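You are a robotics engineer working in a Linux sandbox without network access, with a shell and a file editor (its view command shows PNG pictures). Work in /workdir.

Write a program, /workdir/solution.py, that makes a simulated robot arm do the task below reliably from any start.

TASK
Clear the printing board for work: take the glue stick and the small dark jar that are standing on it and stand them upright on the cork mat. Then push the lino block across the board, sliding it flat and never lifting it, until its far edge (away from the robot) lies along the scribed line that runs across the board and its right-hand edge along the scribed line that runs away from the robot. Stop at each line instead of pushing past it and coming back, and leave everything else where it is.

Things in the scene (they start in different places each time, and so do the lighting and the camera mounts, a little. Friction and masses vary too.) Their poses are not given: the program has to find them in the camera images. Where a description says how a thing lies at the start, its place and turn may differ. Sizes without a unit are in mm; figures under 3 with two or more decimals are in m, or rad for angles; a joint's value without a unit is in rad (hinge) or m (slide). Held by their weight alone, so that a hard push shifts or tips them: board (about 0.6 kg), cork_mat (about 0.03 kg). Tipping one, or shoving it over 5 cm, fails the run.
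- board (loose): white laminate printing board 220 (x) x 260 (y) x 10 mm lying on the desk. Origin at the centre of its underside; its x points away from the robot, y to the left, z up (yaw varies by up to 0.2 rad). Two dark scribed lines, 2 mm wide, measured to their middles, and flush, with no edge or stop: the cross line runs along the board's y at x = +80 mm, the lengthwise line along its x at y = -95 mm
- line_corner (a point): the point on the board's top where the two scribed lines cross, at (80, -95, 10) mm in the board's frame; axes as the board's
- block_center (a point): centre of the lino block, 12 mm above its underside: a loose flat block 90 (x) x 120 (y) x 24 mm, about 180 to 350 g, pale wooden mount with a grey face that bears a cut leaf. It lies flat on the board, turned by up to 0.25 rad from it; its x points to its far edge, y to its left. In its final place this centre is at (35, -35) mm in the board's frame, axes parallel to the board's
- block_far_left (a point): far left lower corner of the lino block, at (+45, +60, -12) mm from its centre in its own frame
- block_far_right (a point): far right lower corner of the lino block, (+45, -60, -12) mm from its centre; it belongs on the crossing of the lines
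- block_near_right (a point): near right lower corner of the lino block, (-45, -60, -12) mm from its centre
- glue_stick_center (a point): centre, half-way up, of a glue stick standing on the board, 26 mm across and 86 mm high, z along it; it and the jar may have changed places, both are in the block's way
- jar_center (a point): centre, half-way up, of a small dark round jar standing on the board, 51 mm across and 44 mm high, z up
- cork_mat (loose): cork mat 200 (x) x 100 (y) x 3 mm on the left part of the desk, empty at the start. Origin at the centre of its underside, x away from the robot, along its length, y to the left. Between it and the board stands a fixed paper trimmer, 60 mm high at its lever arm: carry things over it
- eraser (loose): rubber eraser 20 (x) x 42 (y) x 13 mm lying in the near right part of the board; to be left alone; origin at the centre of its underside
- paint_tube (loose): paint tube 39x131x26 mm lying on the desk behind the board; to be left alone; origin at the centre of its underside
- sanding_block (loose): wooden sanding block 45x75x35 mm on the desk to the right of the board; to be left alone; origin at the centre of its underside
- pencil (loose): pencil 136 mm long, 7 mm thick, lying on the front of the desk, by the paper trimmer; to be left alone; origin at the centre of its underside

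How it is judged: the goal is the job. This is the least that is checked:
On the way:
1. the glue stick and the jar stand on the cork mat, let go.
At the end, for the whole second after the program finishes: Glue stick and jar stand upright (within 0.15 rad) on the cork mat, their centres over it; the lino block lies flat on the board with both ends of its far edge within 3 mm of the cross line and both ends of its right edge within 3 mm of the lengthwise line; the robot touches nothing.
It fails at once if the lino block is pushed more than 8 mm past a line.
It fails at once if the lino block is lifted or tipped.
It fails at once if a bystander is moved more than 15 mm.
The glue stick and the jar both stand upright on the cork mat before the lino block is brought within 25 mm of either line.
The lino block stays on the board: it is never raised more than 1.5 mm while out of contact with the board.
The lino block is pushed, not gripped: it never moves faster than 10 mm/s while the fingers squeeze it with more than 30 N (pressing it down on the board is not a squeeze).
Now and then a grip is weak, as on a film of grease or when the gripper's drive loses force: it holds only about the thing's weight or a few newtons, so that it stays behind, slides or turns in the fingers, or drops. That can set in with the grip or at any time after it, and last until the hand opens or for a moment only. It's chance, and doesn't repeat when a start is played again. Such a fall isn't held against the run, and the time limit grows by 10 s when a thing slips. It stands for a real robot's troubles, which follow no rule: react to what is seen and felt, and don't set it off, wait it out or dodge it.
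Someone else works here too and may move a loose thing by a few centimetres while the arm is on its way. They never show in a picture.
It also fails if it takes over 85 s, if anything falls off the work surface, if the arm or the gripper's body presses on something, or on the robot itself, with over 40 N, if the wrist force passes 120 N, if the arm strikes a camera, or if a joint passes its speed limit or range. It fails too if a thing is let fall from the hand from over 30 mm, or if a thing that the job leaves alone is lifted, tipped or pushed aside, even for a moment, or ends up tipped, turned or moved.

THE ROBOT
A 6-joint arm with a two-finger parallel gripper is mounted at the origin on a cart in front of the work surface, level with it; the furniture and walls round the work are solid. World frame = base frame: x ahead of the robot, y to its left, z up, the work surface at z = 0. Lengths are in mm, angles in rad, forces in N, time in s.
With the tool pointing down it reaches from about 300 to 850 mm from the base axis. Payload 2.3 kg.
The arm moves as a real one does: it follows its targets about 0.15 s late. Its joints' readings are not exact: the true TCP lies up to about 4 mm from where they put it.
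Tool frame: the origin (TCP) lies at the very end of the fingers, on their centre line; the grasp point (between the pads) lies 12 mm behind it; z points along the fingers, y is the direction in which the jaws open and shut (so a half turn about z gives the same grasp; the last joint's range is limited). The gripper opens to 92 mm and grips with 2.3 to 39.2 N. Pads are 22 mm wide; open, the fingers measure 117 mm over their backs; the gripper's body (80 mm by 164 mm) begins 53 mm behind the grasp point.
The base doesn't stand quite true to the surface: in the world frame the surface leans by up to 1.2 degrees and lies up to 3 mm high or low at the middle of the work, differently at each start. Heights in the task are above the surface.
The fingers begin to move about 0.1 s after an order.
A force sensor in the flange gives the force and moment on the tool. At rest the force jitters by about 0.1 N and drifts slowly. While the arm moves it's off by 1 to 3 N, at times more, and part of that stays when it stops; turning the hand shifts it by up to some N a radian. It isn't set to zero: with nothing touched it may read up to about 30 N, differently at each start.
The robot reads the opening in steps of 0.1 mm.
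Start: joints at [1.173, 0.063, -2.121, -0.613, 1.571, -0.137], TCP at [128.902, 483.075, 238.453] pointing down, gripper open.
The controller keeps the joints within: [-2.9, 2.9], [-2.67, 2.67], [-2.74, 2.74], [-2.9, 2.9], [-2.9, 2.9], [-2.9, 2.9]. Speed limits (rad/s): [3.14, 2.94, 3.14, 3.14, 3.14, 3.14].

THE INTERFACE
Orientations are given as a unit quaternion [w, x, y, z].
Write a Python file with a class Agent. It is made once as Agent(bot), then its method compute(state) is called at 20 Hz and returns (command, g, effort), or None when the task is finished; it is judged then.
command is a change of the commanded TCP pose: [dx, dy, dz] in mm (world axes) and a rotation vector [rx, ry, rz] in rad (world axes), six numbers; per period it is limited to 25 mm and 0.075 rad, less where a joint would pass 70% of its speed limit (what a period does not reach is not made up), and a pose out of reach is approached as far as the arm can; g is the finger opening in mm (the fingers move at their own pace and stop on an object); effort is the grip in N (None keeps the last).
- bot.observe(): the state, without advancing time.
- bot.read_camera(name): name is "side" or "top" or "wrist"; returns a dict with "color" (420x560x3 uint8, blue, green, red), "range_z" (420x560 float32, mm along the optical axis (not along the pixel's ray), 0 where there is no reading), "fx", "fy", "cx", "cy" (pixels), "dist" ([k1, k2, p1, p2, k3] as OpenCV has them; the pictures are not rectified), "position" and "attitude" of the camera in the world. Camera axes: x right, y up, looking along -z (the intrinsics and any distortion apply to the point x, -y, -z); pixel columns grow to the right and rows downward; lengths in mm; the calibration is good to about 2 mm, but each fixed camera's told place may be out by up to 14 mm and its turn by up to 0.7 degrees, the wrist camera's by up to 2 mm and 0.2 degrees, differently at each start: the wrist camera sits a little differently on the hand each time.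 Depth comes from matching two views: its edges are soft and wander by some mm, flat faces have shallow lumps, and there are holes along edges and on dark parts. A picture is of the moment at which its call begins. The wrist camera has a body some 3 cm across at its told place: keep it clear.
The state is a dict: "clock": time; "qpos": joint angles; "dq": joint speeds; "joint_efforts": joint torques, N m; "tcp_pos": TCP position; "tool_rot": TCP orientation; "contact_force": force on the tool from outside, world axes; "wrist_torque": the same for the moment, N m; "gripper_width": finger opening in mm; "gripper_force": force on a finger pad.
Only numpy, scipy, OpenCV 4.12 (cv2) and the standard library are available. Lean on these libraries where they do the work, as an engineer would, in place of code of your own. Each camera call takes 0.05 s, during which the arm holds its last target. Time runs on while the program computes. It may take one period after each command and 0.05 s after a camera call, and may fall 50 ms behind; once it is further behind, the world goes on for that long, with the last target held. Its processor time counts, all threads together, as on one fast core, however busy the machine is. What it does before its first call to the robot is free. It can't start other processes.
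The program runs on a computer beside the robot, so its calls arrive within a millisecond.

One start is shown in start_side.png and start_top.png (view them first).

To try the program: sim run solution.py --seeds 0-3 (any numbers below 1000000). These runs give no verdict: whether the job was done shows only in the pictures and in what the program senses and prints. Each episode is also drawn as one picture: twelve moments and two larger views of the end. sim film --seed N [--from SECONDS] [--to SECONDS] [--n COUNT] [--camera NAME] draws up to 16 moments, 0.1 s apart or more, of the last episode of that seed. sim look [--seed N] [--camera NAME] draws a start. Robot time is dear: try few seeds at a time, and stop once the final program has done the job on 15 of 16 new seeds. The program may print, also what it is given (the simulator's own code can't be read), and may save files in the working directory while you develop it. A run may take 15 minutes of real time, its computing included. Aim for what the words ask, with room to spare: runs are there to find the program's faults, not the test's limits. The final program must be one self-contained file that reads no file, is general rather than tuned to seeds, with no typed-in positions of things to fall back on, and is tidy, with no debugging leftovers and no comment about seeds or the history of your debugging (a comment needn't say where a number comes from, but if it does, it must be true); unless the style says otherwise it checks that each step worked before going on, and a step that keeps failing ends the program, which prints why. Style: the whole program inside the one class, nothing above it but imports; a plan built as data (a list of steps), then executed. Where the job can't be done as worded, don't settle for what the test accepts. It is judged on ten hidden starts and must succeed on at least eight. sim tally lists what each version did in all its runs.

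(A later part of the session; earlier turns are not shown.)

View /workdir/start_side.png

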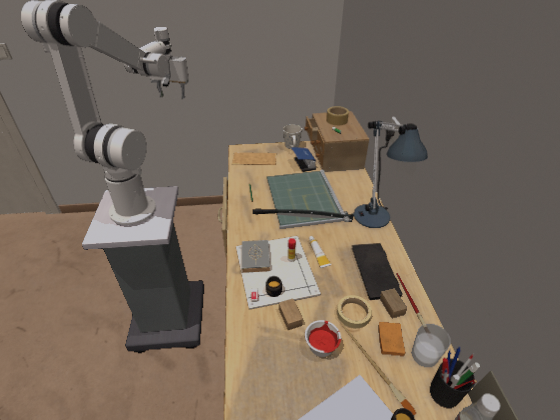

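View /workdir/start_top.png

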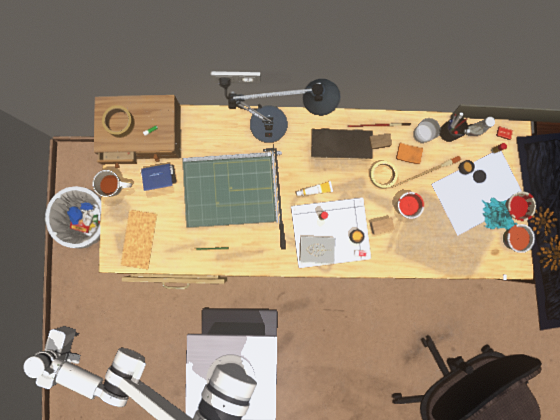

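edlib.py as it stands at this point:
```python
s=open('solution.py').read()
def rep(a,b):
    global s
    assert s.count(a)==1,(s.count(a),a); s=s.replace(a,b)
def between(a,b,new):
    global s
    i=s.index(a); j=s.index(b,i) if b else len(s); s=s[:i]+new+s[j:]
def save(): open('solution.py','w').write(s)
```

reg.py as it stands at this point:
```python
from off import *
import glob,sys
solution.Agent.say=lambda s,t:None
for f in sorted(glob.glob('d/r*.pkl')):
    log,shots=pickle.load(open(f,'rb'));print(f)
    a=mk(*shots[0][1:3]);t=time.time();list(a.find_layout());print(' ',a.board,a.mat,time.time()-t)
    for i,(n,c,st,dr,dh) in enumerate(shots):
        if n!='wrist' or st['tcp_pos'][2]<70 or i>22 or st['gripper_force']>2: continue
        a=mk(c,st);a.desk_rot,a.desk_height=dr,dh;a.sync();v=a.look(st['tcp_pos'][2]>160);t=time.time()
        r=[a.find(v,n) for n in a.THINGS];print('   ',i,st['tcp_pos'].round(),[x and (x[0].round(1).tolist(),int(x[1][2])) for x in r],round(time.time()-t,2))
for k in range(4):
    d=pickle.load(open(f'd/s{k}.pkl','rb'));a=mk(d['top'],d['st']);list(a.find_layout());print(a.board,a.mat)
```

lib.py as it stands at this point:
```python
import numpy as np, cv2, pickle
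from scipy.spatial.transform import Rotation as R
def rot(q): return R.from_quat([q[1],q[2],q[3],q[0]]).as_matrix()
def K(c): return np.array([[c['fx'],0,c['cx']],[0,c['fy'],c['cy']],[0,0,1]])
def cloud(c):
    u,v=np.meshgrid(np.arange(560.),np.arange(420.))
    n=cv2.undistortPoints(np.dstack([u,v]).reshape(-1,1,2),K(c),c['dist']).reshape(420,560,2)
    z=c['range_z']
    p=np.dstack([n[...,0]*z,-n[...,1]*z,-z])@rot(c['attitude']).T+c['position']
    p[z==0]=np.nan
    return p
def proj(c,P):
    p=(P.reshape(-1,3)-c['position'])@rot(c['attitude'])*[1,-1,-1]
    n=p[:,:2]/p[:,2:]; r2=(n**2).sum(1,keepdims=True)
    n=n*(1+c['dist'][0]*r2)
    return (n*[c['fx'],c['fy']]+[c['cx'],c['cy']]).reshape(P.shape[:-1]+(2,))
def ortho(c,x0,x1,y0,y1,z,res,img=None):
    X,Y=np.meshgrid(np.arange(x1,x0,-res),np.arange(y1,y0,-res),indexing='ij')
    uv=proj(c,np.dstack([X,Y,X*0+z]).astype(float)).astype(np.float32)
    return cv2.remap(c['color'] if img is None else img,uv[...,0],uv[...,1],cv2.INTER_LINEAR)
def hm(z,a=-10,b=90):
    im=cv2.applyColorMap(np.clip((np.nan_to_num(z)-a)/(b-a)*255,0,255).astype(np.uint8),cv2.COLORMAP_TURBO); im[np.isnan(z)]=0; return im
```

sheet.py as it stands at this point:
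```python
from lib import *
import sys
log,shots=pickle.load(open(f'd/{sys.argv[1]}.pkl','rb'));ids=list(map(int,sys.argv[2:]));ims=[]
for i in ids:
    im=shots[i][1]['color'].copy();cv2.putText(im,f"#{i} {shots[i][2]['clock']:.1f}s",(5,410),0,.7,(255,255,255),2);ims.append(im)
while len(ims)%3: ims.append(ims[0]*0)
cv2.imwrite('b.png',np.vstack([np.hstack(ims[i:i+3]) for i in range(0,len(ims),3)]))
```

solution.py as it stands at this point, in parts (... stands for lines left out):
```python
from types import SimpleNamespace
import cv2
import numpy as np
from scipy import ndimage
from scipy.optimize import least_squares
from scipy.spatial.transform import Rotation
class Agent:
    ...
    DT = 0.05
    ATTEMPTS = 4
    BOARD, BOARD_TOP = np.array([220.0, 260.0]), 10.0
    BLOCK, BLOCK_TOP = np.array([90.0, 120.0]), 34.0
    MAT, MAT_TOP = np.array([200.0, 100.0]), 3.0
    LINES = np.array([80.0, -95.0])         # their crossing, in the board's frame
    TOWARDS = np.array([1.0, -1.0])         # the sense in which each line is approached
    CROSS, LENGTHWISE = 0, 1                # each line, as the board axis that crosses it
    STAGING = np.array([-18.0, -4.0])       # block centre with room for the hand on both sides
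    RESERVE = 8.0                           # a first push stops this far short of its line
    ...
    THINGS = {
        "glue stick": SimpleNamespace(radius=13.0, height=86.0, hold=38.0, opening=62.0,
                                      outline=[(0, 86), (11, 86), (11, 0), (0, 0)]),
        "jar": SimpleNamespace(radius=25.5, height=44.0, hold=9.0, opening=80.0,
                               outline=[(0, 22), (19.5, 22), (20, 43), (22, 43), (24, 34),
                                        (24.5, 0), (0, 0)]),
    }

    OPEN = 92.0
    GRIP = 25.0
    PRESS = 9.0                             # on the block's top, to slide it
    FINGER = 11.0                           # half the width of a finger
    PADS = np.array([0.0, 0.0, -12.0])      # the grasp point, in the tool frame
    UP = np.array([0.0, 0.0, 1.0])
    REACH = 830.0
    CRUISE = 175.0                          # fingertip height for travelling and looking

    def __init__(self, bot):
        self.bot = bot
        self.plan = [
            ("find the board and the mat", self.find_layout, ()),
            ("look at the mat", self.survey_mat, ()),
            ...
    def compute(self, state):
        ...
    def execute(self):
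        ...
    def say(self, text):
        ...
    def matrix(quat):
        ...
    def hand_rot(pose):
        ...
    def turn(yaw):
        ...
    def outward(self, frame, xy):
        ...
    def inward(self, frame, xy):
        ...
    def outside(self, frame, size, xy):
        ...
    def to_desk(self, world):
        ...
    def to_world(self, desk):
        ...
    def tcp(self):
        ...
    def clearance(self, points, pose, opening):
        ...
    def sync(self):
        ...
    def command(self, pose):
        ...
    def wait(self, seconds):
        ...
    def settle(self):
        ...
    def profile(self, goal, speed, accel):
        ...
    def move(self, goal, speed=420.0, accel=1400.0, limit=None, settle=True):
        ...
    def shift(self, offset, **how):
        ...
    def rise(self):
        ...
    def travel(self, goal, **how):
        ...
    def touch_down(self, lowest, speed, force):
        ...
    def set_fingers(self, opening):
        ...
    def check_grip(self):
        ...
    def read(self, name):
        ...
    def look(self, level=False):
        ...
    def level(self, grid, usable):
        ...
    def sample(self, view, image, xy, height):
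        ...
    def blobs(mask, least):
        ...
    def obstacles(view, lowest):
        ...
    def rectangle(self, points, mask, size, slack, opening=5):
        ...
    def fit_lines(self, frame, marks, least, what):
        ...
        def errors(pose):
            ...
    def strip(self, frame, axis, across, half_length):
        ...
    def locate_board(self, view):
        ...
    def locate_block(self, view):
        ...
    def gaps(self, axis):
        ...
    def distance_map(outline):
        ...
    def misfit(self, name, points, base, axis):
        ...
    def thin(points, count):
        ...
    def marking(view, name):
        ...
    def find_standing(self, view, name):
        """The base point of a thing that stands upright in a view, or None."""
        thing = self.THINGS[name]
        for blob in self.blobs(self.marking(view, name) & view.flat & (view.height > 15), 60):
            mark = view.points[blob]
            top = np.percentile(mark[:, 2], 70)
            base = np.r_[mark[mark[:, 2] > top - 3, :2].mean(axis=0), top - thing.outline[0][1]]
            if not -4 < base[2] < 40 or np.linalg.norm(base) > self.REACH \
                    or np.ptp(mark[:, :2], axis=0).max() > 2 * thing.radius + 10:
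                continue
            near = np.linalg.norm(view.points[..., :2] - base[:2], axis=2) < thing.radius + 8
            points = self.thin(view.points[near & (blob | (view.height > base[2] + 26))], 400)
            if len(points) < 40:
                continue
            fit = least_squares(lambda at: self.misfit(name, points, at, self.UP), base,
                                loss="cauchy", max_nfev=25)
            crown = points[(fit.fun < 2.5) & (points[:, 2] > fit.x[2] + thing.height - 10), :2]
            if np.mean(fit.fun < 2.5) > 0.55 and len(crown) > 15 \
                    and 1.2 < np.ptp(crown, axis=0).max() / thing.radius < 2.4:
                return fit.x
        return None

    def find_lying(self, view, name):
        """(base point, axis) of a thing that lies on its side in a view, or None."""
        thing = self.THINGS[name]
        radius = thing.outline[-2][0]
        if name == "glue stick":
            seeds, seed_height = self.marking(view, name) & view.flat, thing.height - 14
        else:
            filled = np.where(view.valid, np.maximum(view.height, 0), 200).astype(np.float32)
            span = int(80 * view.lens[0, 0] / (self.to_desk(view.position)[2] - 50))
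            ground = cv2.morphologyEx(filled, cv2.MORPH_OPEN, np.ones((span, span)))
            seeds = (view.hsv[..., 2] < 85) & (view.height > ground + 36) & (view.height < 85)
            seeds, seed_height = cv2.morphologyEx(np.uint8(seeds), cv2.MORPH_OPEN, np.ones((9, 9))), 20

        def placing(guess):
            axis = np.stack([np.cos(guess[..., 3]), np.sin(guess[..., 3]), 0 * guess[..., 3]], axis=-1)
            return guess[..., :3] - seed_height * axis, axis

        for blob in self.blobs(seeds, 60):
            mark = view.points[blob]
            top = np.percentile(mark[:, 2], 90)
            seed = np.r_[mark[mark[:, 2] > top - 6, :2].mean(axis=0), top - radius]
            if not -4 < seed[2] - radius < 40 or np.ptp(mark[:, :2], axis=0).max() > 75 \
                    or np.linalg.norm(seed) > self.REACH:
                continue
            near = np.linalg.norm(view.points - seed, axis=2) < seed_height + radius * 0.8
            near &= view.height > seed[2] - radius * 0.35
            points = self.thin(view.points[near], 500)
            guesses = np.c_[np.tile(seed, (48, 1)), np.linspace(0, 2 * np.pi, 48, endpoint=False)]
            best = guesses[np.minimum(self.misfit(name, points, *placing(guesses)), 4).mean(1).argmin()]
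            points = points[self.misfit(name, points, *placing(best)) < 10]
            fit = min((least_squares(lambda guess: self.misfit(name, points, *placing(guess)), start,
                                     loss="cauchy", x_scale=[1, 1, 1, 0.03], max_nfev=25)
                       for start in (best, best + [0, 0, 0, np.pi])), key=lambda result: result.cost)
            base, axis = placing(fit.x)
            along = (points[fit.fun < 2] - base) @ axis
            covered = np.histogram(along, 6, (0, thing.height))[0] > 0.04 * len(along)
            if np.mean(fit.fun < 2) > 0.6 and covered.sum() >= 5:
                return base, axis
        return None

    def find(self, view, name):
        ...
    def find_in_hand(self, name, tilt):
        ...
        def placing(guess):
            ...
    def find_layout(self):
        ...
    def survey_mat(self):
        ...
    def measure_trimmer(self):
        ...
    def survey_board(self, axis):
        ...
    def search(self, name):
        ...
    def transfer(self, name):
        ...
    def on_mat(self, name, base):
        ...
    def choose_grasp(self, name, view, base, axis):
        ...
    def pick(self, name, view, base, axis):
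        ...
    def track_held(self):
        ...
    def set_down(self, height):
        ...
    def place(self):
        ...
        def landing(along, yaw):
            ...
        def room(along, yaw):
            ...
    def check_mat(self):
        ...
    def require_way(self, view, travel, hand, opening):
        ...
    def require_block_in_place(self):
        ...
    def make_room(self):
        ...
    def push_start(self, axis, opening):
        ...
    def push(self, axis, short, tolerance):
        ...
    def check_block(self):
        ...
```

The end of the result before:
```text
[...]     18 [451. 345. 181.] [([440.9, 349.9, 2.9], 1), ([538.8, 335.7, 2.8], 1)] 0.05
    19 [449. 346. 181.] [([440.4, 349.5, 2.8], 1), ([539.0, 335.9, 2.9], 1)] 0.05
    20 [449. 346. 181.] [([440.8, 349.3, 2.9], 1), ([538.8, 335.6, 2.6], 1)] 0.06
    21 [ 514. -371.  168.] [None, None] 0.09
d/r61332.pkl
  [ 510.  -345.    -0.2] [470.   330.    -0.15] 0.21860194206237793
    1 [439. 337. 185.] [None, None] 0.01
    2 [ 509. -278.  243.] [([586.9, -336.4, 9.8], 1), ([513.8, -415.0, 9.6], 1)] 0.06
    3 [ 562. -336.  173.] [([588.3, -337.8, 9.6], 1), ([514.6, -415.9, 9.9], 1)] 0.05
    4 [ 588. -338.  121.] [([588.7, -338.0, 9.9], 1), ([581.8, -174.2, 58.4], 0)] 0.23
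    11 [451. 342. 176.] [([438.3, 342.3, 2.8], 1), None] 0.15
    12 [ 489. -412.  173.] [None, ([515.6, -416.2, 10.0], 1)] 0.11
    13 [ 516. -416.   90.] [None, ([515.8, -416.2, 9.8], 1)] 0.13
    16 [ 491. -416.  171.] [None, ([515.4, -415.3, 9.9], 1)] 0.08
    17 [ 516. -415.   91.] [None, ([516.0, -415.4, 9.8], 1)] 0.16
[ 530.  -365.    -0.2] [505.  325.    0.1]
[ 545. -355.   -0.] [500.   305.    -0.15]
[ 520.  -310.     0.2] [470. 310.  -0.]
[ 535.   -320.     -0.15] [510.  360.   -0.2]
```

```bash
cd /workdir; cat > ed.py <<'E'
from edlib import *
rep("""            points = self.thin(view.points[near & (blob | (view.height > base[2] + 26))], 400)
            if len(points) < 40:
""","""            wall = near & (view.height > base[2] + 26)
            points = self.thin(view.points[wall | blob], 400)
            if wall.sum() < 40 or name == "jar" and np.median(view.hsv[wall, 2]) > self.DARK:
""")
rep("(view.hsv[..., 2] < 85)","(view.hsv[..., 2] < self.DARK)")
rep("    REACH = 830.0\n","    REACH = 830.0\n")
rep("\n    OPEN = 92.0","    DARK = 100                              # the jar's wall is no brighter than this\n\n    OPEN = 92.0")
rep("""            along = (points[fit.fun < 2] - base) @ axis
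            covered = np.histogram(along, 6, (0, thing.height))[0] > 0.04 * len(along)
            if np.mean(fit.fun < 2) > 0.6 and covered.sum() >= 5:
                return base, axis
""","""            if np.mean(fit.fun < 2) < 0.6:
                continue
            along, across = self.inward(np.r_[base[:2], fit.x[3]], points[fit.fun < 2, :2]).T
            covered = np.histogram(along, 6, (0, thing.height))[0] > 0.04 * len(along)
            if covered.sum() >= 5 and across.std() > 0.35 * radius:
                return base, axis
""")
save()
E
python3 ed.py; OMP_NUM_THREADS=1 python3 reg.py | grep -E "659\.|, 0\)"
cat > drop.py <<'E'

_B=Agent
class Agent(_B):
    def compute(s,st):
        if not hasattr(s,'n'):
            s.n=0; s.case=CASES[int(abs(st['contact_force'][0])*1e4)%len(CASES)]; print('case',s.case)
        r=_B.compute(s,st)
        if r is None: return r
        if s.n==0 and s.held and s.held.name==s.case[0] and st['tcp_pos'][1]>s.case[1] and st['tcp_pos'][2]>160: s.n=1; s.say('DROP')
        if 0<s.n<3: s.n+=1; r=(r[0],st['gripper_width']+3,r[2])
        return r
    def make_room(s):
        s.plan[:]=[]
        yield from s.wait(.05)
E
mk(){ (cat solution.py devtail.py drop.py; echo "CASES=[$1]") > $2; }
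mk "('glue stick',-80)" t1.py; mk "('jar',-80)" t2.py; sim run t1.py --seeds 12-13; sim run t2.py --seeds 10-10;  sim run t2.py --seeds 14-14
```

```text
seed 12: ran (27.84 s, 0.14 s of it while the program computed)
  peaks (forces smoothed over 0.04 s; joint_speed as a share of its limit): {'wrist_N': 2.08, 'joint_speed': 0.7}
  printed:
    case ('glue stick', -80)
      0.1 s  done: find the board and the mat
      1.9 s  done: look at the mat
      4.1 s     find#2 glue stick (array([ 518.8, -392. ,   10. ]), array([0., 0., 1.]))
      4.1 s     find#2 jar (array([ 581.5, -322.4,   10. ]), array([0., 0., 1.]))
      4.1 s  done: measure the trimmer
      5.2 s     find#3 glue stick (array([ 520.1, -394.6,    9.8]), array([0., 0., 1.]))
      6.1 s     find#4 glue stick (array([ 521.4, -394.6,    9.9]), array([0., 0., 1.]))
      7.2 s     inhand#5 (array([-0.4,  0. , 38.3]), 0.006) w=62.0 f=0.0 cpu=0.11
      8.1 s     inhand#6 (array([-0.7,  0. , 38.4]), 0.003) w=24.6 f=24.9 cpu=0.11
      9.1 s     inhand#7 (array([-0.3,  0. , 38.4]), 0.0) w=24.6 f=24.9 cpu=0.10
     10.2 s  DROP
     10.5 s  stand the glue stick on the mat, attempt 1: the glue stick slipped out of the fingers
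     11.4 s     find#8 glue stick (array([469.2,  57. ,  14. ]), array([-0.44,  0.9 ,  0.  ]))
     14.1 s     find#9 glue stick (array([468.3,  54.7,  12.4]), array([-0.46,  0.89,  0.  ]))
     15.3 s     inhand#10 (array([-33.3,   0. ,  27.1]), 0.863) w=62.0 f=0.0 cpu=0.10
     16.2 s     inhand#11 (array([-33.6,   0. ,  26.7]), 0.863) w=24.2 f=24.8 cpu=0.10
     17.3 s     inhand#12 (array([-33.8,   0. ,  26.5]), 0.869) w=24.2 f=24.8 cpu=0.07
     19.8 s     inhand#14 (array([-33.6,   0. ,  26.5]), 0.866) w=24.2 f=24.8 cpu=0.11
     21.7 s  stand the glue stick on the mat, attempt 2: the arm did not reach its target
     23.5 s  stand the glue stick on the mat, attempt 3: the arm did not reach its target
     24.1 s     inhand#16 (array([-33.8,   0. ,  26.8]), 0.861) w=24.2 f=24.8 cpu=0.11
     26.1 s  stand the glue stick on the mat, attempt 4: the arm did not reach its target
     26.5 s  giving up: could not stand the glue stick on the mat
    saved r37265
seed 13: ran (48.7 s)
  peaks (forces smoothed over 0.04 s; joint_speed as a share of its limit): {'wrist_N': 7.86, 'joint_speed': 0.7}; upsets: ['cork_mat was moved 32 mm at 1.0 s']
  printed:
    case ('glue stick', -80)
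      0.1 s  done: find the board and the mat
      1.9 s  done: look at the mat
      4.0 s     find#2 glue stick (array([ 543.5, -407.2,   10.1]), array([0., 0., 1.]))
      4.0 s     find#2 jar (array([ 604.7, -309. ,   10. ]), array([0., 0., 1.]))
      4.0 s  done: measure the trimmer
      5.1 s     find#3 glue stick (array([ 546.2, -409.4,   10. ]), array([0., 0., 1.]))
      6.0 s     find#4 glue stick (array([ 546.4, -409.3,   10. ]), array([0., 0., 1.]))
      7.1 s     inhand#5 (array([-0.1,  0. , 38.6]), 0.007) w=62.0 f=0.0 cpu=0.08
      8.1 s     inhand#6 (array([-0.2,  0. , 38.9]), 0.007) w=24.6 f=25.0 cpu=0.10
      9.0 s     inhand#7 (array([ 0. ,  0. , 38.9]), 0.002) w=24.6 f=25.0 cpu=0.09
     10.2 s  DROP
     10.5 s  stand the glue stick on the mat, attempt 1: the glue stick slipped out of the fingers
     11.3 s     find#8 glue stick (array([515.6, 205.2,  14.1]), array([-1.  ,  0.07,  0.  ]))
     14.6 s     find#9 glue stick (array([429.6, 220.6,  12.9]), array([ 1.  , -0.08,  0.  ]))
     14.6 s  stand the glue stick on the mat, attempt 2: the glue stick is no longer as it was
     17.8 s     find#10 glue stick (array([514.7, 212.5,  14.1]), array([-1.  ,  0.08,  0.  ]))
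     21.1 s     find#11 glue stick (array([515.3, 212.4,  13.5]), array([-1.  ,  0.09,  0.  ]))
     22.3 s     inhand#12 (array([-33.7,   0. ,  26.3]), 0.862) w=62.0 f=0.0 cpu=0.10
     23.2 s     inhand#13 (array([-34. ,   0. ,  25.9]), 0.866) w=24.6 f=23.8 cpu=0.08
     24.3 s     inhand#14 (array([-34. ,   0. ,  25.7]), 0.87) w=24.6 f=23.9 cpu=0.10
     27.4 s     inhand#16 (array([-34.2,   0. ,  25.6]), 0.864) w=24.6 f=23.9 cpu=0.07
     29.4 s     inhand#17 (array([-33.9,   0. ,  26.2]), 0.859) w=24.6 f=23.9 cpu=0.08
     34.0 s  done: stand the glue stick on the mat
     36.1 s     find#19 jar (array([ 604.9, -307.6,   10.1]), array([0., 0., 1.]))
     37.0 s     find#20 jar (array([ 605.4, -307.9,    9.9]), array([0., 0., 1.]))
     38.1 s     inhand#21 (array([1.4, 0. , 9.5]), -0.028) w=80.0 f=0.0 cpu=0.09
     39.0 s     inhand#22 (array([1.1, 0. , 9.8]), -0.023) w=48.8 f=24.9 cpu=0.09
     40.0 s     inhand#23 (array([ 1.,  0., 10.]), -0.017) w=48.8 f=24.9 cpu=0.08
     42.2 s     inhand#25 (array([1.3, 0. , 9.7]), -0.032) w=48.8 f=24.9 cpu=0.13
     43.9 s     inhand#26 (array([1.3, 0. , 9.9]), -0.028) w=48.8 f=24.9 cpu=0.08
     47.3 s  done: stand the jar on the mat
     47.3 s  done: check both on the mat
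     47.4 s  done: slide the block clear of the trimmer
    saved r23892
seed 12 drawn, picture: /workdir/pics/film_14_12.png
seed 13 drawn, picture: /workdir/pics/film_14_13.png
2 run
seed 10: ran (35.8 s)
  peaks (forces smoothed over 0.04 s; joint_speed as a share of its limit): {'wrist_N': 10.1, 'joint_speed': 0.7}
  printed:
    case ('jar', -80)
      0.1 s  done: find the board and the mat
      1.6 s  done: look at the mat
      3.6 s     find#2 glue stick (array([ 634.6, -304.8,   10.1]), array([0., 0., 1.]))
      3.6 s     find#2 jar (array([ 543.4, -397.9,    9.8]), array([0., 0., 1.]))
      3.6 s  done: measure the trimmer
      4.7 s     find#3 glue stick (array([ 635.2, -306.2,   10. ]), array([0., 0., 1.]))
      5.5 s     find#4 glue stick (array([ 635.5, -306.7,   10.1]), array([0., 0., 1.]))
      6.7 s     inhand#5 (array([-0.6,  0. , 38.4]), 0.012) w=62.0 f=0.0 cpu=0.13
      7.6 s     inhand#6 (array([-1.2,  0. , 38.8]), 0.009) w=24.5 f=25.0 cpu=0.13
      8.6 s     inhand#7 (array([-1.5,  0. , 38.7]), 0.018) w=24.5 f=25.0 cpu=0.11
     10.7 s     inhand#9 (array([-0.1,  0. , 38.5]), -0.001) w=24.5 f=25.0 cpu=0.12
     12.2 s     inhand#10 (array([-0.9,  0. , 38.8]), 0.015) w=24.5 f=25.0 cpu=0.11
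     15.4 s  done: stand the glue stick on the mat
     18.0 s     find#12 jar (array([ 544.9, -399.2,   10. ]), array([0., 0., 1.]))
     18.9 s     find#13 jar (array([ 545.2, -399.3,    9.9]), array([0., 0., 1.]))
     20.0 s     inhand#14 (array([0.9, 0. , 9.6]), -0.009) w=80.0 f=0.0 cpu=0.10
     20.9 s     inhand#15 (array([ 0.6,  0. , 10.1]), -0.016) w=48.7 f=25.0 cpu=0.07
     21.9 s     inhand#16 (array([1.8, 0. , 9.9]), -0.045) w=48.7 f=25.0 cpu=0.07
     23.1 s  DROP
     23.4 s  stand the jar on the mat, attempt 1: the jar slipped out of the fingers
     24.1 s     find#17 jar (array([418.2, 130.1,  25.7]), array([-0.88, -0.47,  0.  ]))
     27.3 s  stand the jar on the mat, attempt 2: the arm did not reach its target
     30.4 s  stand the jar on the mat, attempt 3: the arm did not reach its target
     30.9 s     find#18 jar (array([407.6, 145. ,  25.7]), array([-0.86, -0.51,  0.  ]))
     34.0 s  stand the jar on the mat, attempt 4: the arm did not reach its target
     34.5 s  giving up: could not stand the jar on the mat
    saved r28431
seed 10 drawn, picture: /workdir/pics/film_15_10.png
1 run
seed 14: ran (44.51 s, 0.11 s of it while the program computed)
  peaks (forces smoothed over 0.04 s; joint_speed as a share of its limit): {'wrist_N': 13.43, 'joint_speed': 0.7}
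  printed:
    case ('jar', -80)
      0.1 s  done: find the board and the mat
      1.7 s  done: look at the mat
      4.0 s     find#2 glue stick (array([ 578. , -305.5,    9.8]), array([0., 0., 1.]))
      4.0 s     find#2 jar (array([ 519.8, -421.9,    9.8]), array([0., 0., 1.]))
      4.0 s  done: measure the trimmer
      5.0 s     find#3 glue stick (array([ 579.7, -306.6,   10.1]), array([0., 0., 1.]))
      5.9 s     find#4 glue stick (array([ 579.6, -307.2,   10.3]), array([0., 0., 1.]))
      7.0 s     inhand#5 (array([-0.5,  0. , 38.3]), 0.013) w=62.0 f=0.0 cpu=0.13
      7.9 s     inhand#6 (array([-0.7,  0. , 38.6]), 0.013) w=24.5 f=25.8 cpu=0.09
      8.9 s     inhand#7 (array([-0.9,  0. , 38.6]), 0.018) w=24.5 f=25.8 cpu=0.11
     11.0 s     inhand#9 (array([-0.7,  0. , 38.3]), 0.016) w=24.5 f=25.8 cpu=0.11
     12.5 s     inhand#10 (array([-0.7,  0. , 38.5]), 0.013) w=24.5 f=25.8 cpu=0.12
     15.9 s  done: stand the glue stick on the mat
     18.5 s     find#12 jar (array([ 520.7, -422.1,   10. ]), array([0., 0., 1.]))
     19.4 s     find#13 jar (array([ 521.2, -422.6,   10. ]), array([0., 0., 1.]))
     20.5 s     inhand#14 (array([1.5, 0. , 9.4]), -0.028) w=80.0 f=0.0 cpu=0.09
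     21.4 s     inhand#15 (array([0.7, 0. , 9.8]), -0.008) w=48.6 f=25.0 cpu=0.11
     22.4 s     inhand#16 (array([ 1.2,  0. , 10. ]), -0.037) w=48.6 f=25.0 cpu=0.11
     23.5 s  DROP
     23.9 s  stand the jar on the mat, attempt 1: the jar slipped out of the fingers
     24.7 s     find#17 jar (array([496.3, 204.7,  24.8]), array([-0.09,  1.  ,  0.  ]))
     27.1 s     find#18 jar (array([494.9, 200.5,  24.7]), array([-0.09,  1.  ,  0.  ]))
     28.3 s     inhand#19 (array([-19.1,   0. ,  -4. ]), 1.222) w=80.0 f=0.0 cpu=0.07
     29.2 s     inhand#20 (array([-19. ,   0. ,  -3.5]), 1.216) w=48.8 f=25.0 cpu=0.11
     30.2 s     inhand#21 (array([-19. ,   0. ,  -3.5]), 1.216) w=48.8 f=25.0 cpu=0.10
     33.2 s     inhand#24 (array([-19.1,   0. ,  -3.7]), 1.221) w=48.8 f=25.0 cpu=0.08
     35.9 s  stand the jar on the mat, attempt 2: the arm did not reach its target
     38.4 s  stand the jar on the mat, attempt 3: the arm did not reach its target
     40.0 s     inhand#27 (array([-19. ,   0. ,  -3.7]), 1.231) w=48.8 f=25.0 cpu=0.09
     42.7 s  stand the jar on the mat, attempt 4: the arm did not reach its target
     43.2 s  giving up: could not stand the jar on the mat
    saved r50992
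seed 14 drawn, picture: /workdir/pics/film_16_14.png
1 run
```

```bash
cd /workdir; cat > q.py <<'E'
from lib import *
import sys
np.set_printoptions(precision=2,suppress=True,linewidth=170)
log,shots=pickle.load(open(f'd/{sys.argv[1]}.pkl','rb'));t0,t1=map(float,sys.argv[2:4])
for l in [l for l in log if t0<=l[0]['clock']<=t1][::int(sys.argv[4]) if len(sys.argv)>4 else 4]: print('%.1f'%l[0]['clock'],l[1],l[2],l[0]['qpos'],l[0]['dq'])
E
python3 q.py r37265 19.5 22; echo; python3 q.py r28431 24 27.5; echo; python3 q.py r50992 33 36; echo;  python3 q.py r23892 11.3 15; python3 sheet.py r23892 8 9 11 12 17 18; cp b.png c.png;  python3 sheet.py r50992 17 18 19 20 23 24
```

View /workdir/c.png

View /workdir/b.png

```text
19.5 [460.82 280.54 185.    -0.16   0.  ] [460.   279.82 182.43] [ 0.42  0.28 -2.09 -0.79  1.57  0.57] [ 0.01 -0.   -0.   -0.06 -0.01  0.12]
19.7 [460.82 280.54 185.    -0.16   0.  ] [460.92 280.29 184.12] [ 0.42  0.28 -2.09 -0.79  1.57  0.58] [ 0.   -0.01 -0.   -0.01 -0.    0.01]
20.0 [459.91 279.98 183.7   -0.16   0.07] [461.92 280.02 187.63] [ 0.43  0.28 -2.09 -0.81  1.56  0.58] [ 0.05  0.01 -0.13 -0.38 -0.14  0.06]
20.2 [457.25 280.33 174.09  -0.15   0.3 ] [463.78 281.12 186.97] [ 0.46  0.3  -2.18 -1.02  1.49  0.61] [ 0.25  0.31 -0.7  -1.77 -0.57  0.16]
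20.4 [454.22 280.73 163.11  -0.15   0.57] [458.94 281.2  174.33] [ 0.51  0.41 -2.31 -1.43  1.35  0.63] [ 0.31  0.84 -0.52 -2.16 -0.72  0.1 ]
20.6 [451.57 281.07 153.5   -0.15   0.8 ] [457.21 282.13 164.62] [ 0.58  0.63 -2.38 -1.87  1.2   0.64] [ 0.31  1.25 -0.12 -2.18 -0.78 -0.02]
20.8 [450.81 281.17 148.53  -0.15   0.87] [452.28 281.71 149.11] [ 0.63  0.85 -2.37 -2.2   1.08  0.63] [ 0.15  0.74  0.11 -0.96 -0.37 -0.07]
21.0 [450.81 281.17 117.42  -0.15   0.87] [452.29 281.94 143.83] [ 0.64  0.93 -2.35 -2.31  1.05  0.62] [ 0.01  0.39  0.14 -0.41 -0.04 -0.01]
21.2 [450.81 281.17  77.42  -0.15   0.87] [453.24 282.41 109.5 ] [ 0.64  1.07 -2.3  -2.4   1.05  0.62] [-0.    0.82  0.34 -0.41 -0.   -0.  ]
21.4 [450.81 281.17  70.75  -0.15   0.87] [451.67 281.56  74.72] [ 0.64  1.18 -2.25 -2.45  1.05  0.62] [ 0.    0.22  0.11 -0.11  0.   -0.  ]
21.6 [450.81 281.17  70.75  -0.15   0.87] [452.62 282.27  75.13] [ 0.64  1.18 -2.24 -2.46  1.05  0.62] [-0.   -0.02  0.01 -0.01 -0.   -0.  ]
21.8 [452.87 282.44  94.75  -0.15   0.77] [453.42 282.52  77.24] [ 0.64  1.18 -2.24 -2.46  1.05  0.62] [-0.   -0.13 -0.06  0.1  -0.    0.  ]

24.0 [473.87  84.03 175.     0.     0.  ] [473.93  85.56 175.53] [ 0.02  0.15 -2.24 -0.8   1.59  0.02] [-0.06 -0.01 -0.02 -0.04 -0.   -0.01]
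24.2 [472.07  83.75 179.44  -0.03  -0.01] [473.52  83.55 180.77] [ 0.02  0.15 -2.24 -0.81  1.59  0.02] [ 0.    0.    0.01  0.05 -0.03  0.12]
24.4 [467.21  86.73 177.63  -0.22  -0.06] [470.44  84.37 178.25] [ 0.02  0.15 -2.23 -0.76  1.59  0.1 ] [ 0.01 -0.01  0.14  0.36  0.04  0.78]
24.6 [460.73  90.7  175.21  -0.48  -0.13] [465.43  88.85 176.6 ] [ 0.02  0.15 -2.19 -0.67  1.61  0.31] [-0.04 -0.02  0.17  0.45  0.19  1.16]
24.9 [454.25  94.68 172.8   -0.74  -0.2 ] [459.48  93.   174.68] [ 0.    0.14 -2.17 -0.6   1.66  0.54] [-0.11 -0.02  0.05  0.28  0.32  1.14]
25.1 [447.77  98.65 170.39  -0.99  -0.26] [454.36  96.86 173.44] [-0.02  0.13 -2.17 -0.57  1.73  0.77] [-0.15 -0.05 -0.09  0.02  0.4   1.1 ]
25.2 [441.29 102.63 167.97  -1.25  -0.33] [447.26 100.71 170.56] [-0.05  0.12 -2.21 -0.59  1.82  0.99] [-0.18 -0.08 -0.3  -0.29  0.44  1.09]
25.4 [434.81 106.6  165.56  -1.51  -0.4 ] [441.1  104.51 168.36] [-0.09  0.11 -2.29 -0.68  1.91  1.21] [-0.18 -0.07 -0.48 -0.67  0.44  1.13]
25.6 [428.33 110.58 163.15  -1.76  -0.47] [435.13 108.26 166.54] [-0.12  0.1  -2.4  -0.87  1.99  1.44] [-0.15  0.05 -0.64 -1.16  0.39  1.22]
25.9 [421.85 114.55 160.73  -2.02  -0.54] [429.57 111.95 165.31] [-0.15  0.15 -2.54 -1.16  2.06  1.7 ] [-0.09  0.45 -0.72 -1.86  0.26  1.37]
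26.1 [415.37 118.53 158.32  -2.28  -0.61] [422.83 115.49 161.42] [-0.15  0.29 -2.67 -1.58  2.09  1.97] [-0.    0.97 -0.53 -2.17  0.04  1.23]
26.2 [409.16 122.34 156.01  -2.52  -0.67] [424.39 118.63 158.72] [-0.14  0.53 -2.73 -2.01  2.07  2.22] [ 0.17  1.35 -0.08 -2.2  -0.21  1.31]
26.4 [406.46 123.99 155.    -2.63  -0.7 ] [428.03 123.7  151.67] [-0.1   0.78 -2.74 -2.41  2.02  2.46] [ 0.18  1.01 -0.01 -1.43 -0.27  0.88]
26.6 [406.46 123.99 129.6   -2.63  -0.7 ] [425.96 125.82 147.32] [-0.08  0.9  -2.74 -2.58  1.99  2.54] [ 0.02  0.5   0.07 -0.64 -0.05  0.13]
26.9 [406.46 123.99  94.05  -2.63  -0.7 ] [427.54 125.45 118.31] [-0.08  1.08 -2.69 -2.72  1.98  2.56] [ 0.01  1.09  0.34 -0.63 -0.01  0.02]
27.1 [406.46 123.99  91.51  -2.63  -0.7 ] [425.27 125.43  88.14] [-0.08  1.21 -2.65 -2.79  1.98  2.56] [ 0.    0.15  0.06 -0.12  0.    0.  ]
27.2 [406.46 123.99  91.51  -2.63  -0.7 ] [426.98 125.61  92.83] [-0.08  1.21 -2.64 -2.81  1.98  2.56] [ 0.   -0.03  0.   -0.01 -0.    0.  ]
27.4 [427.13 125.64 108.08  -2.52  -0.67] [426.9  126.36  93.35] [-0.08  1.2  -2.65 -2.8   1.99  2.56] [-0.02 -0.17 -0.07  0.22  0.05 -0.  ]

33.0 [440.59 303.24 276.7    0.09   0.  ] [440.64 303.41 277.  ] [ 0.48  0.11 -1.95 -0.49  1.57  0.39] [ 0.    0.02 -0.    0.05  0.    0.  ]
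33.3 [441.11 303.26 275.82   0.08   0.01] [440.15 303.25 275.75] [ 0.48  0.11 -1.95 -0.49  1.57  0.39] [ 0.    0.    0.01 -0.   -0.    0.01]
33.5 [449.74 303.24 263.13  -0.04   0.11] [445.72 304.26 277.18] [ 0.48  0.11 -1.97 -0.55  1.55  0.44] [ 0.04  0.06 -0.33 -0.77 -0.19  0.49]
33.7 [464.52 303.19 241.37  -0.24   0.28] [456.1  303.46 260.62] [ 0.5   0.15 -2.07 -0.79  1.47  0.6 ] [ 0.18  0.39 -0.54 -1.42 -0.6   1.03]
33.9 [479.31 303.15 219.61  -0.44   0.45] [468.94 302.61 235.87] [ 0.55  0.26 -2.15 -1.05  1.32  0.82] [ 0.27  0.62 -0.19 -1.07 -0.89  1.13]
34.1 [494.09 303.11 197.85  -0.64   0.62] [482.54 301.94 211.94] [ 0.61  0.39 -2.15 -1.19  1.13  1.05] [ 0.29  0.64  0.14 -0.34 -1.03  1.19]
34.3 [508.88 303.07 176.1   -0.84   0.79] [496.85 301.81 189.34] [ 0.66  0.51 -2.09 -1.17  0.92  1.3 ] [ 0.23  0.5   0.48  0.63 -1.01  1.37]
34.5 [523.66 303.03 154.34  -1.04   0.96] [510.93 301.75 166.42] [ 0.7   0.59 -1.96 -0.93  0.73  1.61] [ 0.13  0.34  0.85  1.79 -0.79  1.69]
34.7 [537.83 302.99 133.48  -1.23   1.13] [525.06 303.45 149.05] [ 0.71  0.65 -1.76 -0.52  0.62  1.94] [ 0.02  0.35  1.14  2.16 -0.36  1.55]
34.9 [543.99 302.97 124.42  -1.32   1.2 ] [535.98 305.85 136.46] [ 0.71  0.74 -1.51 -0.1   0.58  2.22] [-0.02  0.48  1.19  1.74 -0.09  1.09]
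35.1 [543.99 302.97 102.2   -1.32   1.2 ] [541.77 307.39 127.56] [ 0.71  0.8  -1.39  0.06  0.57  2.33] [-0.    0.14  0.04  0.07 -0.01  0.17]
35.3 [543.99 302.97  57.75  -1.32   1.2 ] [539.48 304.6   97.2 ] [ 0.71  0.85 -1.4   0.02  0.57  2.34] [-0.    0.39 -0.08 -0.42 -0.    0.01]
35.5 [543.99 302.97  44.42  -1.32   1.2 ] [537.26 302.54  56.9 ] [ 0.7   0.92 -1.41 -0.05  0.57  2.35] [-0.    0.22 -0.01 -0.2   0.    0.  ]
35.7 [543.99 302.97  44.42  -1.32   1.2 ] [538.57 303.07  50.96] [ 0.7   0.93 -1.41 -0.07  0.57  2.35] [-0.   -0.01  0.01 -0.02 -0.   -0.  ]
35.9 [539.77 303.86  55.15  -1.25   1.14] [539.86 303.89  52.36] [ 0.7   0.93 -1.41 -0.07  0.57  2.35] [-0. -0.  0. -0.  0. -0.]

11.3 [444.52  78.09 175.     0.     0.  ] [444.67  78.97 175.37] [ 0.01  0.08 -2.34 -0.83  1.58  0.01] [-0.   -0.    0.   -0.   -0.   -0.02]
11.6 [444.23  80.42 177.51   0.06  -0.02] [443.19  77.78 177.96] [ 0.01  0.08 -2.34 -0.83  1.58  0.  ] [ 0.02  0.    0.07  0.19 -0.02 -0.19]
11.8 [446.71  91.32 175.54   0.29  -0.08] [444.54  82.82 177.53] [ 0.03  0.09 -2.3  -0.76  1.58 -0.1 ] [ 0.13  0.09  0.29  0.46 -0.06 -0.85]
11.9 [449.55 103.78 173.29   0.55  -0.15] [448.06  94.13 176.04] [ 0.06  0.11 -2.23 -0.66  1.55 -0.3 ] [ 0.22  0.16  0.37  0.49 -0.19 -1.03]
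12.2 [452.39 116.23 171.04   0.81  -0.21] [451.19 106.6  173.87] [ 0.11  0.14 -2.16 -0.58  1.5  -0.5 ] [ 0.27  0.17  0.3   0.35 -0.3  -0.99]
12.3 [455.22 128.69 168.79   1.07  -0.28] [454.16 119.14 171.65] [ 0.17  0.18 -2.11 -0.53  1.43 -0.7 ] [ 0.3   0.16  0.18  0.14 -0.38 -0.95]
12.6 [458.06 141.15 166.54   1.33  -0.35] [456.44 131.55 168.99] [ 0.23  0.21 -2.09 -0.52  1.35 -0.88] [ 0.32  0.14  0.04 -0.09 -0.44 -0.94]
12.8 [460.89 153.61 164.29   1.59  -0.42] [460.78 144.55 168.03] [ 0.3   0.23 -2.1  -0.58  1.26 -1.07] [ 0.32  0.12 -0.13 -0.42 -0.46 -0.97]
12.9 [463.73 166.07 162.03   1.85  -0.49] [463.67 157.25 165.79] [ 0.36  0.26 -2.14 -0.7   1.17 -1.28] [ 0.29  0.15 -0.3  -0.79 -0.44 -1.05]
13.2 [466.57 178.52 159.78   2.11  -0.55] [466.84 170.12 163.84] [ 0.41  0.3  -2.21 -0.9   1.09 -1.5 ] [ 0.25  0.27 -0.42 -1.24 -0.37 -1.17]
13.3 [469.4  190.98 157.53   2.37  -0.62] [469.87 183.03 161.8 ] [ 0.46  0.38 -2.3  -1.2   1.03 -1.75] [ 0.18  0.53 -0.44 -1.73 -0.22 -1.33]
13.6 [471.89 201.88 155.56   2.6   -0.68] [472.37 195.54 158.74] [ 0.49  0.51 -2.38 -1.58  1.   -2.03] [ 0.09  0.83 -0.29 -1.95 -0.   -1.36]
13.8 [472.59 205.   152.2    2.66  -0.7 ] [472.35 202.6  151.58] [ 0.49  0.65 -2.41 -1.87  1.02 -2.23] [ 0.01  0.43 -0.05 -0.85  0.07 -0.6 ]
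13.9 [472.59 205.   112.94   2.66  -0.7 ] [473.49 204.88 145.84] [ 0.49  0.72 -2.41 -1.98  1.02 -2.28] [ 0.01  0.54  0.07 -0.6   0.01 -0.06]
14.2 [472.59 205.    84.9    2.66  -0.7 ] [473.37 204.89 103.56] [ 0.5   0.89 -2.38 -2.11  1.02 -2.29] [ 0.    0.79  0.18 -0.48 -0.    0.  ]
14.3 [472.59 205.    84.9    2.66  -0.7 ] [472.03 204.2   82.81] [ 0.5   0.96 -2.36 -2.16  1.02 -2.29] [ 0.   -0.    0.01 -0.08 -0.    0.  ]
14.6 [472.59 205.    84.9    2.66  -0.7 ] [473.38 205.58  87.93] [ 0.5   0.95 -2.36 -2.17  1.02 -2.29] [ 0.    0.    0.   -0.01  0.    0.01]
14.8 [472.59 205.   112.94   2.66  -0.7 ] [473.2  205.71  89.83] [ 0.5   0.94 -2.36 -2.15  1.02 -2.29] [ 0.   -0.3  -0.09  0.29  0.   -0.  ]
15.0 [472.59 205.   152.2    2.66  -0.7 ] [472.84 206.28 125.64] [ 0.5   0.8  -2.4  -2.04  1.02 -2.29] [ 0.   -0.93 -0.17  0.64  0.   -0.01]
```

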